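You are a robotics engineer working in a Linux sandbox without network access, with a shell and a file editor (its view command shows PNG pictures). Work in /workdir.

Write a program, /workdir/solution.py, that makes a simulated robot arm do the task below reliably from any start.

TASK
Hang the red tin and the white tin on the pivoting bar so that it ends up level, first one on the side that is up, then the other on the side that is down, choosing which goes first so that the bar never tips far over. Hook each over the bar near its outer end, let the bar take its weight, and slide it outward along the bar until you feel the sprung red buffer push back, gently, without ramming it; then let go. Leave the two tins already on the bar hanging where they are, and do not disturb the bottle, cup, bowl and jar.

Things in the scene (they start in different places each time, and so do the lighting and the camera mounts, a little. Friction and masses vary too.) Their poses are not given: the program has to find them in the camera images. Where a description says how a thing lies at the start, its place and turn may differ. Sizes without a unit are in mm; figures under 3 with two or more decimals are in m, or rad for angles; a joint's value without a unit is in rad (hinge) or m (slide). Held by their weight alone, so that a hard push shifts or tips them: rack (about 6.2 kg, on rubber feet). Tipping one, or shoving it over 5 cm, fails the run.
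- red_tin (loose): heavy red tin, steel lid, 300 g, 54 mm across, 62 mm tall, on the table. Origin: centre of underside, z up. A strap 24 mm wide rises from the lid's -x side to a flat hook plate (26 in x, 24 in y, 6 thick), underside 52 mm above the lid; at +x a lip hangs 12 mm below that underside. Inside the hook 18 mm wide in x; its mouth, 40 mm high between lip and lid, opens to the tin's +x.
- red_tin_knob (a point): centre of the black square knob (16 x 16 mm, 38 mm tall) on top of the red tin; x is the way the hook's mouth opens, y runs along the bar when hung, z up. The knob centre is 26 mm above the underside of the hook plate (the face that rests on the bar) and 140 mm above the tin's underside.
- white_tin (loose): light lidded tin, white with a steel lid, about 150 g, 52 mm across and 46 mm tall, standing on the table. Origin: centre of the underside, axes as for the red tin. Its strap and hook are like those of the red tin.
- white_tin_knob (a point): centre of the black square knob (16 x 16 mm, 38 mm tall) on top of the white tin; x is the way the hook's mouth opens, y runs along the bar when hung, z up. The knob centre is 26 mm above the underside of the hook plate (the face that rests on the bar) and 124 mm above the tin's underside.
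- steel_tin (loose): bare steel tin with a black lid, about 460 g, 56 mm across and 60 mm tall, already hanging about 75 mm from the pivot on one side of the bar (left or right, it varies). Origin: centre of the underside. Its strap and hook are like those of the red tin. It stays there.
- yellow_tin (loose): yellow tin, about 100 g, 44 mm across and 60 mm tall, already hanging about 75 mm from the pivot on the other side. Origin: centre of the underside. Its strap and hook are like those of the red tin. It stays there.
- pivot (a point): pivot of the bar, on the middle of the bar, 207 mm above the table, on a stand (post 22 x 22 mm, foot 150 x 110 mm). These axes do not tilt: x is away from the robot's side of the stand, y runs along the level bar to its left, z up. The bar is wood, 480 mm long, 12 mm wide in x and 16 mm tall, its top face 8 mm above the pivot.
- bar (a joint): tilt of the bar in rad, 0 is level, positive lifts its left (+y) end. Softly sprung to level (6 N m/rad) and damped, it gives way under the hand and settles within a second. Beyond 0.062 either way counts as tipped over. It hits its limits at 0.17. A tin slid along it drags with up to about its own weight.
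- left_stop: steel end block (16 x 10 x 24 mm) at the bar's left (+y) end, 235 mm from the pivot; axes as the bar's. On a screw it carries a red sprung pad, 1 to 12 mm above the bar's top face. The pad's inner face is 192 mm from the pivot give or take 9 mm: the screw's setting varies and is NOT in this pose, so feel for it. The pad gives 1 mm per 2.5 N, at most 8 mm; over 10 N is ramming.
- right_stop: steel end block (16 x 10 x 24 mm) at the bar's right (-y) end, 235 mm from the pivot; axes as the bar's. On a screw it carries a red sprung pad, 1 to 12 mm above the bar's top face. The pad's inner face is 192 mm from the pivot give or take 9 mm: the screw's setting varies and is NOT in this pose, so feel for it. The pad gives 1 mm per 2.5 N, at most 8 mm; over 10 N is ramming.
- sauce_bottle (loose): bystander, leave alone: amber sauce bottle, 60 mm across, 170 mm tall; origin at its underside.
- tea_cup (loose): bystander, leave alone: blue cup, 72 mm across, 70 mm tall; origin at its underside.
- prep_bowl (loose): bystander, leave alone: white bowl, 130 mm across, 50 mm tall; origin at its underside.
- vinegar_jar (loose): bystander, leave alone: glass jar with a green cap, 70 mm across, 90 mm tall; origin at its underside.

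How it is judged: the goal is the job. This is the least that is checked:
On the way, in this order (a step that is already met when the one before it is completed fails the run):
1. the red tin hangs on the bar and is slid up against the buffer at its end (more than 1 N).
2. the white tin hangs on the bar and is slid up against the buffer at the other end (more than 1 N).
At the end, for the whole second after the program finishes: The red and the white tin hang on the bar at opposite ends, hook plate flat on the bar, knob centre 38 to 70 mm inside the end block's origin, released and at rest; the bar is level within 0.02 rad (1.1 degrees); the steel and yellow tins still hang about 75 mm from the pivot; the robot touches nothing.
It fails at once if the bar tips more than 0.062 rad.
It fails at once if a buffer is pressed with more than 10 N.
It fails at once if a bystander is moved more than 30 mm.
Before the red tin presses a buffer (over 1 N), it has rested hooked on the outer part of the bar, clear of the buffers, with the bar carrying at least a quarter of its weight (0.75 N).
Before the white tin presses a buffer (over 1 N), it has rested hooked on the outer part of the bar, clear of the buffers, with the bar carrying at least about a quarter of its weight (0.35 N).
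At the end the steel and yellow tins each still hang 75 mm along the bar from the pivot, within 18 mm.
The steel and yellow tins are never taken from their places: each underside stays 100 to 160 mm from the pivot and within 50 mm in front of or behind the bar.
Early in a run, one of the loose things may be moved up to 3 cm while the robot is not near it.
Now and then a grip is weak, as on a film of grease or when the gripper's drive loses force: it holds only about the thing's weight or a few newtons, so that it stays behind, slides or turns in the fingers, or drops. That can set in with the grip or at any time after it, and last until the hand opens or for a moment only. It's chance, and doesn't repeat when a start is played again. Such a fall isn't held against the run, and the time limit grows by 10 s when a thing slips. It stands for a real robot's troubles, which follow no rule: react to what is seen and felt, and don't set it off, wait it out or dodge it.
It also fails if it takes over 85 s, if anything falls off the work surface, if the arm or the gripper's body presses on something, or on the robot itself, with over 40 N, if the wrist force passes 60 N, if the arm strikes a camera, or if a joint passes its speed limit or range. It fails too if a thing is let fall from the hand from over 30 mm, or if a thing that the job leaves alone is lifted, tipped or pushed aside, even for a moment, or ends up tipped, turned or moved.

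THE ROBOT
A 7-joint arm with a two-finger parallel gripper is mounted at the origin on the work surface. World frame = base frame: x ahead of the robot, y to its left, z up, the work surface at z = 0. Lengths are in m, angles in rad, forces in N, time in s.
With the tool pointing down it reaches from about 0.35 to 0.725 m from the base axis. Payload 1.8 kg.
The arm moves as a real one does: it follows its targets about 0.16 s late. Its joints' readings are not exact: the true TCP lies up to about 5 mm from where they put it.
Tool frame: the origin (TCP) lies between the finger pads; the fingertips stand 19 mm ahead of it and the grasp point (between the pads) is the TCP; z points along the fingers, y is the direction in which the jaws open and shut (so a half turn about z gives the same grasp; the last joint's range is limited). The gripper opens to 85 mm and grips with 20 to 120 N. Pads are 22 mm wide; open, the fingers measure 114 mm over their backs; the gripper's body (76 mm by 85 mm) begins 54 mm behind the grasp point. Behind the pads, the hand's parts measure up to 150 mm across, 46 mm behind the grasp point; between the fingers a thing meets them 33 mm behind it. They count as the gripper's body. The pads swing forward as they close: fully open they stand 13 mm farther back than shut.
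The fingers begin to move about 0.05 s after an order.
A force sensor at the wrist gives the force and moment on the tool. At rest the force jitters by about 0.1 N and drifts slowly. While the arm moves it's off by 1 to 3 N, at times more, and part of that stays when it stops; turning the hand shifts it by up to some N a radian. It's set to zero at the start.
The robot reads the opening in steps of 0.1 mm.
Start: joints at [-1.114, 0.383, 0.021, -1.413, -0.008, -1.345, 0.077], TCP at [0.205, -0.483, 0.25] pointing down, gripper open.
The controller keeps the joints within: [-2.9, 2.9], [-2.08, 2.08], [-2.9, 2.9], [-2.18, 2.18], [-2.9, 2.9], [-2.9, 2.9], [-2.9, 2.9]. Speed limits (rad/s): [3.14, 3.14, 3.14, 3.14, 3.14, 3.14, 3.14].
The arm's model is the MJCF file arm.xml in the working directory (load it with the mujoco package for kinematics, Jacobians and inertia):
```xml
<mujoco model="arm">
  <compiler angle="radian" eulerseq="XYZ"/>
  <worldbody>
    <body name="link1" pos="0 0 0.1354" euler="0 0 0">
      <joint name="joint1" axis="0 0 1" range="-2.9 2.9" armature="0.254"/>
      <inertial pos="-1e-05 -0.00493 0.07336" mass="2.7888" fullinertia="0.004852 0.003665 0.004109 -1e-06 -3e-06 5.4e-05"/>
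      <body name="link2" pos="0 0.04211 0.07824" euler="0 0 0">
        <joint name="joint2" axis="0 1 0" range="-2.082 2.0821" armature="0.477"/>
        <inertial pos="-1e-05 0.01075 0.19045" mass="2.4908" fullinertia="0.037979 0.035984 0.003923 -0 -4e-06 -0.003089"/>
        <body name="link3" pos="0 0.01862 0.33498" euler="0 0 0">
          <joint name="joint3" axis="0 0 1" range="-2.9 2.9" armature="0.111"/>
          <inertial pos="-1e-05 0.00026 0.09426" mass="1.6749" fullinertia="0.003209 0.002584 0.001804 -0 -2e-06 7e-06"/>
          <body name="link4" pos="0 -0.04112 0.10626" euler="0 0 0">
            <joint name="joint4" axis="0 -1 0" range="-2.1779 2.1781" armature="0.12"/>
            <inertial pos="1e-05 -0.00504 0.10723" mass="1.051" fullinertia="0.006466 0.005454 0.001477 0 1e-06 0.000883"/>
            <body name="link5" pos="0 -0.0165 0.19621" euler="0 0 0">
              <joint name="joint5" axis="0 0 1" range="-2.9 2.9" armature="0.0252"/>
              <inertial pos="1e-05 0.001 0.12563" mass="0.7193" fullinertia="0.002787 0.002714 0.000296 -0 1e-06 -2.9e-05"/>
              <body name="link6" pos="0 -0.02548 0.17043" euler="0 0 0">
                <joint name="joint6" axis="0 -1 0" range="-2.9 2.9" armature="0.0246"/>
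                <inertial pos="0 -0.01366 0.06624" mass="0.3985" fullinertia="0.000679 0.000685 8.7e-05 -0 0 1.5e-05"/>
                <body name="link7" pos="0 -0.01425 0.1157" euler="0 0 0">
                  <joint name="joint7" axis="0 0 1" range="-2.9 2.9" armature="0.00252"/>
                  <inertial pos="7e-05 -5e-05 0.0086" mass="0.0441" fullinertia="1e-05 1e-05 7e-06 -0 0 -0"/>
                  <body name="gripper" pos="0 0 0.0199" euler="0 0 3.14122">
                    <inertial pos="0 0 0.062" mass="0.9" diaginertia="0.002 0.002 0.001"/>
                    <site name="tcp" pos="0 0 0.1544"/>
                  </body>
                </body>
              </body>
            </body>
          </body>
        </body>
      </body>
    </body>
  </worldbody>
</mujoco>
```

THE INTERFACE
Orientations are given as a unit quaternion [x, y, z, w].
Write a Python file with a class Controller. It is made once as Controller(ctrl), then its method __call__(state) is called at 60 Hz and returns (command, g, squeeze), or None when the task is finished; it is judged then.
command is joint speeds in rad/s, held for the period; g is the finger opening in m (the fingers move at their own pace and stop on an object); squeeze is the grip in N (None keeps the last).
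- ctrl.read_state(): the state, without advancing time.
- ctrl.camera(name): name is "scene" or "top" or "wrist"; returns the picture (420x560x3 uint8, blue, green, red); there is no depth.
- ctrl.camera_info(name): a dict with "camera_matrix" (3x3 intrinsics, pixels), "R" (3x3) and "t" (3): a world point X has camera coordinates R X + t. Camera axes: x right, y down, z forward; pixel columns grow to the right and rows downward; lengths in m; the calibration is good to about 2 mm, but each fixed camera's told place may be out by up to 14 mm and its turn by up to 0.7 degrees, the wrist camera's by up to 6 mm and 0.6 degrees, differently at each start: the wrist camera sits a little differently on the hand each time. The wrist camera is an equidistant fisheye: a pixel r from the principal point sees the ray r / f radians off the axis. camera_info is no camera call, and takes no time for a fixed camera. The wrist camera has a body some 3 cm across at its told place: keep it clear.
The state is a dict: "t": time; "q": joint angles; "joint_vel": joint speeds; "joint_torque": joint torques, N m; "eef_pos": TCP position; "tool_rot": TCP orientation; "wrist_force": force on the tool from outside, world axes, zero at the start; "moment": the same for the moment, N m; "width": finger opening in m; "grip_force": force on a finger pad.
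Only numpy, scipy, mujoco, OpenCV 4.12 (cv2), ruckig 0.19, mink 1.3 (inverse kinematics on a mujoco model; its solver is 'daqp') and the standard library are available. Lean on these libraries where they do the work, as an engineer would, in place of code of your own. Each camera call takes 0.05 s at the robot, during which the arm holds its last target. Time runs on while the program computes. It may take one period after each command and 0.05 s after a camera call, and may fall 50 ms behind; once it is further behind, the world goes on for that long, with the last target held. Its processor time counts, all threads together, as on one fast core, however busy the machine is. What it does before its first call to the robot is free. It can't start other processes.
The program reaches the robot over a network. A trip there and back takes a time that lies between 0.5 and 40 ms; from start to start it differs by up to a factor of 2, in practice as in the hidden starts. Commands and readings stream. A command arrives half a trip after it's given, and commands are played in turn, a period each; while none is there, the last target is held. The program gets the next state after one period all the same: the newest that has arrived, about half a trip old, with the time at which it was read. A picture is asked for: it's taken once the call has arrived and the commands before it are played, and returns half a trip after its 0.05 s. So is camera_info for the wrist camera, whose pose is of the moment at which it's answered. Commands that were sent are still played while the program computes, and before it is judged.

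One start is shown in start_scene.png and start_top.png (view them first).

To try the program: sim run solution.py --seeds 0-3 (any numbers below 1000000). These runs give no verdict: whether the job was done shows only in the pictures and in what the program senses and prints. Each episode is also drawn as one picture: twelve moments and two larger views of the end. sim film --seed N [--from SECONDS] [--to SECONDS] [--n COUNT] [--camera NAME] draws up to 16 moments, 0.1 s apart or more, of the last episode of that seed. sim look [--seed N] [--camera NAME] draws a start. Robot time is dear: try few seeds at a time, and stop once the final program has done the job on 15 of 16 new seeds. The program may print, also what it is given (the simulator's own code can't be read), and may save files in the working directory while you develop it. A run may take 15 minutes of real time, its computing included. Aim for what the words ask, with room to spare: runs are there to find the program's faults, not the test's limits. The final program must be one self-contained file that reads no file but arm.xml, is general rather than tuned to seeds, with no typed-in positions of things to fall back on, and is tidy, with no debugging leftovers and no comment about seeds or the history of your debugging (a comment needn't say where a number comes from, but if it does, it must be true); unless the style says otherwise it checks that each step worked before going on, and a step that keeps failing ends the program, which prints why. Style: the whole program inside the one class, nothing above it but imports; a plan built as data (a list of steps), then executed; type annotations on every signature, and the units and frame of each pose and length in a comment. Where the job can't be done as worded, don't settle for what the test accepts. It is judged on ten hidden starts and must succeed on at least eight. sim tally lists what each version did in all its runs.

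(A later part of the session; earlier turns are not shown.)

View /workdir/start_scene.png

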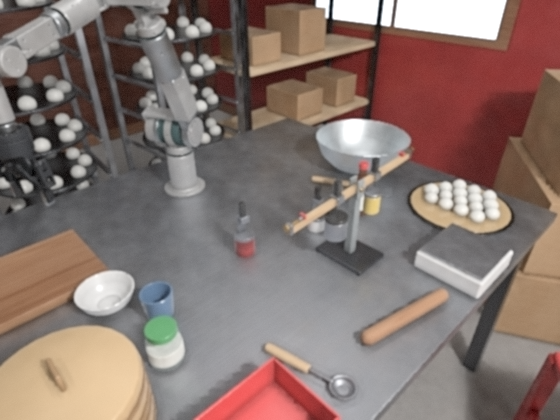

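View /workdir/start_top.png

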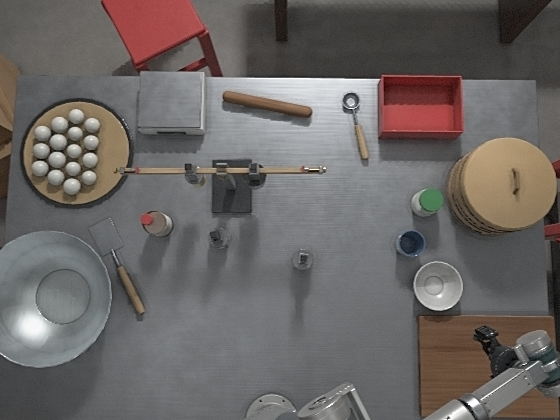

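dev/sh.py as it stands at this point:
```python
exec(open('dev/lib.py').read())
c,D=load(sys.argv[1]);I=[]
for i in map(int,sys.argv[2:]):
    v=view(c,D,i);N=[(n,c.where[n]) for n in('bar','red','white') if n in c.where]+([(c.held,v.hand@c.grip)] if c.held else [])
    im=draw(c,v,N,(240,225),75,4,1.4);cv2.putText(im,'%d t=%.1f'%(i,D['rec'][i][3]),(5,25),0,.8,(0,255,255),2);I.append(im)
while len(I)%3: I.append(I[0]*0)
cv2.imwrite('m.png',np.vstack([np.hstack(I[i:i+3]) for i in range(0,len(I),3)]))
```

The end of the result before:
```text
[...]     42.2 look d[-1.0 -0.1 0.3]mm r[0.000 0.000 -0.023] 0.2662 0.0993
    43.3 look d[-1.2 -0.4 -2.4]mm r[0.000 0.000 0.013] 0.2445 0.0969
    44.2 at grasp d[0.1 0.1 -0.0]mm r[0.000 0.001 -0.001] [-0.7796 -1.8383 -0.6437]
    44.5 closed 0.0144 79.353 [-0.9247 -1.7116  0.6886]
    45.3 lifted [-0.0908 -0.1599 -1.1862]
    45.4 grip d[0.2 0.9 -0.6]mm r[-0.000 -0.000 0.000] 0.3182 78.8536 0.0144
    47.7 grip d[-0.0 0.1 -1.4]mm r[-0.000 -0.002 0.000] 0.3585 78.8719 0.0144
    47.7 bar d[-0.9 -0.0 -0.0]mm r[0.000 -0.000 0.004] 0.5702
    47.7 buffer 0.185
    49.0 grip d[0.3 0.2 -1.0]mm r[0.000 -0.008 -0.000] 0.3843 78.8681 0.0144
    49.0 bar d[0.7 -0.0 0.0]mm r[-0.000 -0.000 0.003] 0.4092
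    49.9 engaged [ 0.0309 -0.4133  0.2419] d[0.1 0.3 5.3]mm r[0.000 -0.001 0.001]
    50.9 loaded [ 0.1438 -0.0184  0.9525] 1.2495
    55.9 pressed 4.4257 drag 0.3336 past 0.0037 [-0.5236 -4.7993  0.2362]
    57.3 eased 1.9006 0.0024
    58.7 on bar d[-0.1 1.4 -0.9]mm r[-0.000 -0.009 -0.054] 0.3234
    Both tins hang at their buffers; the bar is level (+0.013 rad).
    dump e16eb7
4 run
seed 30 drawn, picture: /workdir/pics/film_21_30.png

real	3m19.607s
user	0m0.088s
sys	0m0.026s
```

```bash
cd /workdir; python -c "
exec(open('dev/lib.py').read())
c,D=load(11);print([(i,round(r[3],1)) for i,r in enumerate(D['rec'])])"; python dev/sh.py 11 11 12 13 19 20 21 27 28 29
```

View /workdir/m.png

```text
[(0, 2.0), (1, 3.4), (2, 5.2), (3, 6.4), (4, 7.9), (5, 11.9), (6, 13.2), (7, 15.6), (8, 20.4), (9, 21.7), (10, 30.9), (11, 32.6), (12, 33.9), (13, 35.9), (14, 40.3), (15, 41.7), (16, 43.4), (17, 44.6), (18, 46.0), (19, 47.7), (20, 49.0), (21, 51.0), (22, 55.4), (23, 56.8), (24, 58.5), (25, 59.7), (26, 61.1), (27, 62.7), (28, 64.0), (29, 66.0), (30, 69.7), (31, 70.9), (32, 81.1), (33, 82.8), (34, 84.1)]
```

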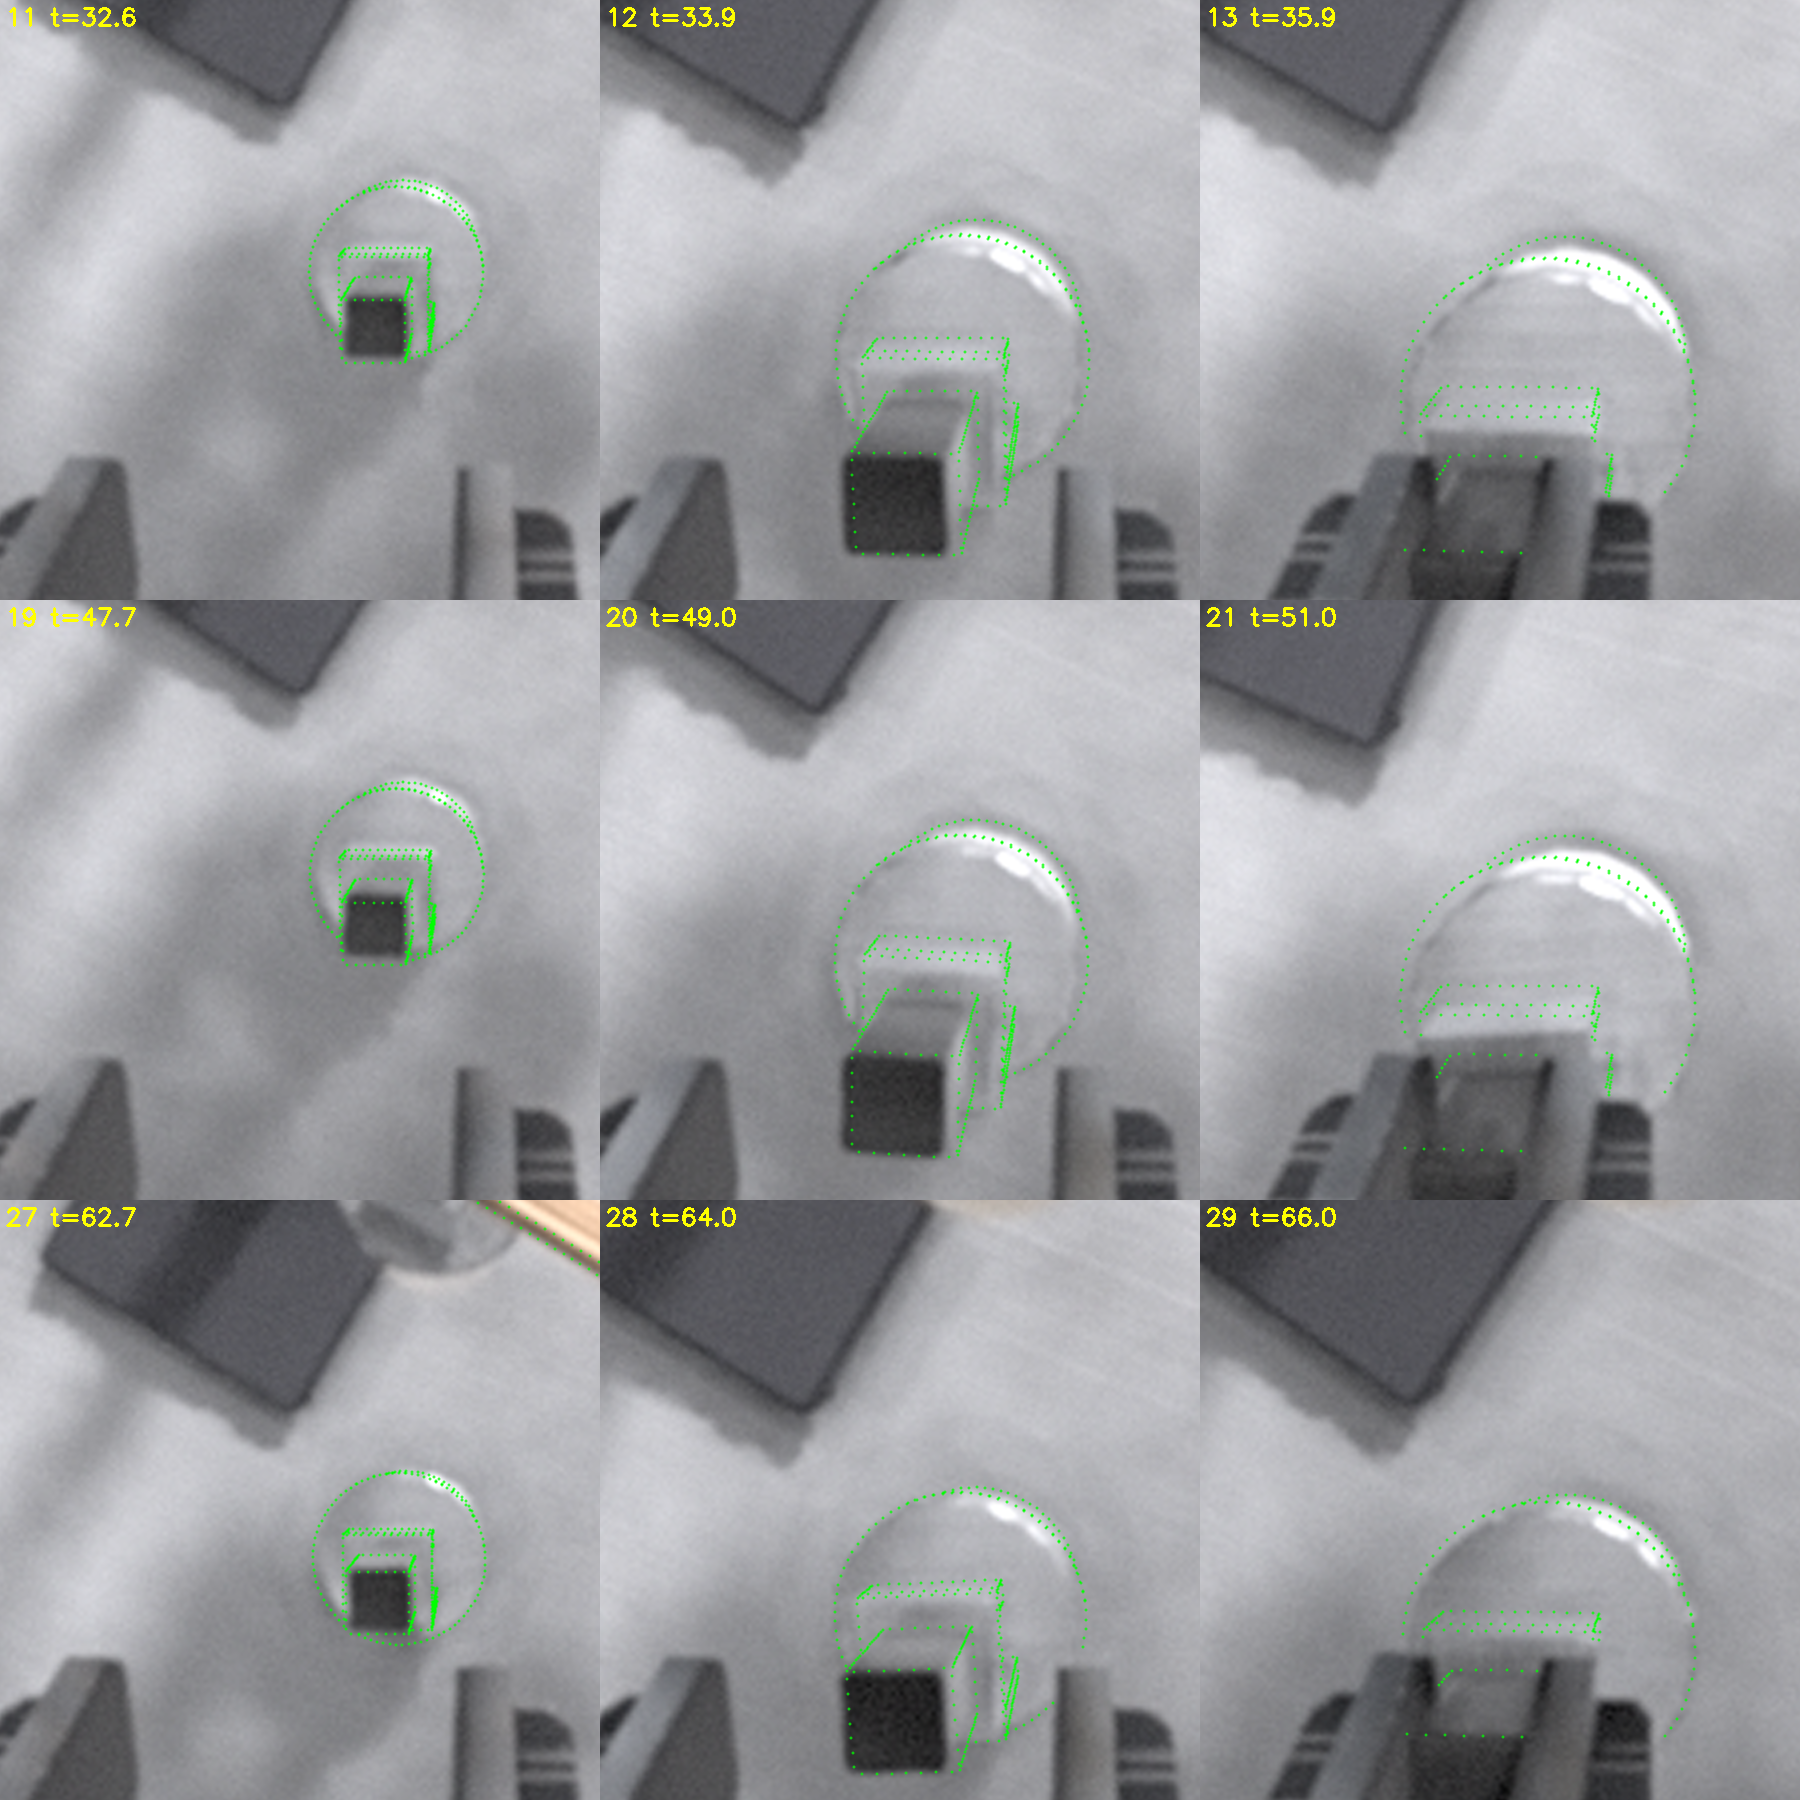

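```bash
cd /workdir; cat > dev/tf.py <<'E'
exec(open('dev/lib.py').read())
for s in (10,11,30):
  c,D=load(s);R=D['rec']
  for i in range(1,len(R)):
    if not(R[i][5] and not R[i-1][5]): continue
    n=R[i][5];v=view(c,D,i-1);T=c.where[n].copy();T[2,3]=c.TINS[n].height+.052+c.where['bar'][2,3]-.207
    out=[]
    for tilt in (0,.008):
      P=[]
      for k in range(4):
        c.scatter=np.vstack([np.zeros(6),np.random.default_rng(k).normal(size=(160,6))])
        p,m=c.fit(n,[v],T,(.0012,.0012,0,tilt,tilt,.06),.0015,4);d=np.linalg.inv(T)@p;P.append([*d[:2,3]*1e3,*Rotation.from_matrix(d[:3,:3]).as_rotvec()*100,m*10])
      out+=[np.mean(P,0).round(1),np.std(P,0).round(1)]
    w=view(c,D,i);hand=w.hand.copy();hand[2,3]-=.02;G=np.linalg.inv(hand)@p;g=c.grip.copy();g[[0,2],3]=G[[0,2],3]
    q,m=c.fit(n,[w],w.hand@g,(.001,.0005,0,0,.01,0),.0015,3)
    print(s,i,n,*out,c.rel(w.hand@g,q),round(m,2))
E
python dev/tf.py
```

```text
10 7 red [-0.4 -0.7  0.   0.   0.7  3.3] [0.1 0.1 0.  0.  0.5 0. ] [-0.6 -0.9  0.9 -1.4 -0.2  3.5] [0.1 0.1 0.4 0.1 0.6 0. ] d[-1.2 -0.2 -0.0]mm r[-0.000 -0.005 -0.000] 0.39
10 13 white [-0.2 -0.3  0.   0.   1.7  3.5] [0.1 0.1 0.  0.  0.5 0. ] [-0.3 -0.4  1.4 -0.4 -0.7  3.7] [0.1 0.1 0.1 0.2 2.3 0. ] d[-0.3 0.5 0.0]mm r[-0.000 -0.004 0.000] 0.44
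11 7 red [0.8 0.7 0.  0.  2.  3.4] [0.1 0.1 0.  0.  0.5 0. ] [ 0.6  0.8 -0.8 -0.8  1.8  3.5] [0.1 0.1 0.1 0.3 0.4 0. ] d[0.7 -0.8 0.0]mm r[0.000 0.003 0.000] 0.36
11 13 white [ 1.4  1.8  0.   0.  -5.7  2.5] [0.  0.1 0.  0.  0.5 0. ] [ 0.5  1.6 -1.2 -1.6 -6.7  2.7] [0.4 0.1 0.2 0.5 1.1 0.1] d[-2.9 -0.3 -0.0]mm r[0.000 -0.014 0.000] 0.32
11 21 white [ 1.7  1.7  0.   0.  -8.1  2.8] [0.1 0.1 0.  0.  0.4 0. ] [ 1.4  1.6 -0.7 -0.3 -8.   2.9] [0.6 0.1 0.2 1.1 0.4 0. ] d[-4.3 0.2 0.0]mm r[-0.000 -0.002 -0.000] 0.31
11 29 white [-0.2  1.5  0.   0.  -7.3  2.7] [0.  0.1 0.  0.  0.7 0. ] [-0.8  1.3 -0.7 -0.8 -7.1  2.7] [0.1 0.1 0.1 0.1 1.1 0. ] d[1.3 -0.9 0.0]mm r[0.000 -0.002 -0.000] 0.34
30 7 red [ 1.  -0.8  0.   0.   8.9  3.3] [0.2 0.1 0.  0.  0.4 0. ] [ 0.8 -0.5 -0.8 -1.8  5.8  3.3] [0.3 0.3 0.5 0.4 3.7 0. ] d[0.8 -1.1 0.0]mm r[-0.000 -0.012 0.000] 0.28
30 11 red [ 0.  -2.   0.   0.  -9.5  2.8] [0.2 0.1 0.  0.  1.2 0. ] [-0.4 -1.1  2.5  0.4 -3.1  3.3] [0.1 0.1 0.2 0.1 1.  0. ] d[-0.9 0.1 -0.0]mm r[-0.000 -0.009 0.000] 0.33
30 17 white [-0.8 -1.4  0.   0.   7.5  2.4] [0.1 0.1 0.  0.  0.3 0. ] [-0.8 -1.7 -0.5  1.2  8.8  2.5] [0.1 0.  0.1 0.  0.6 0. ] d[0.4 1.0 0.0]mm r[-0.000 0.006 0.000] 0.3
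```

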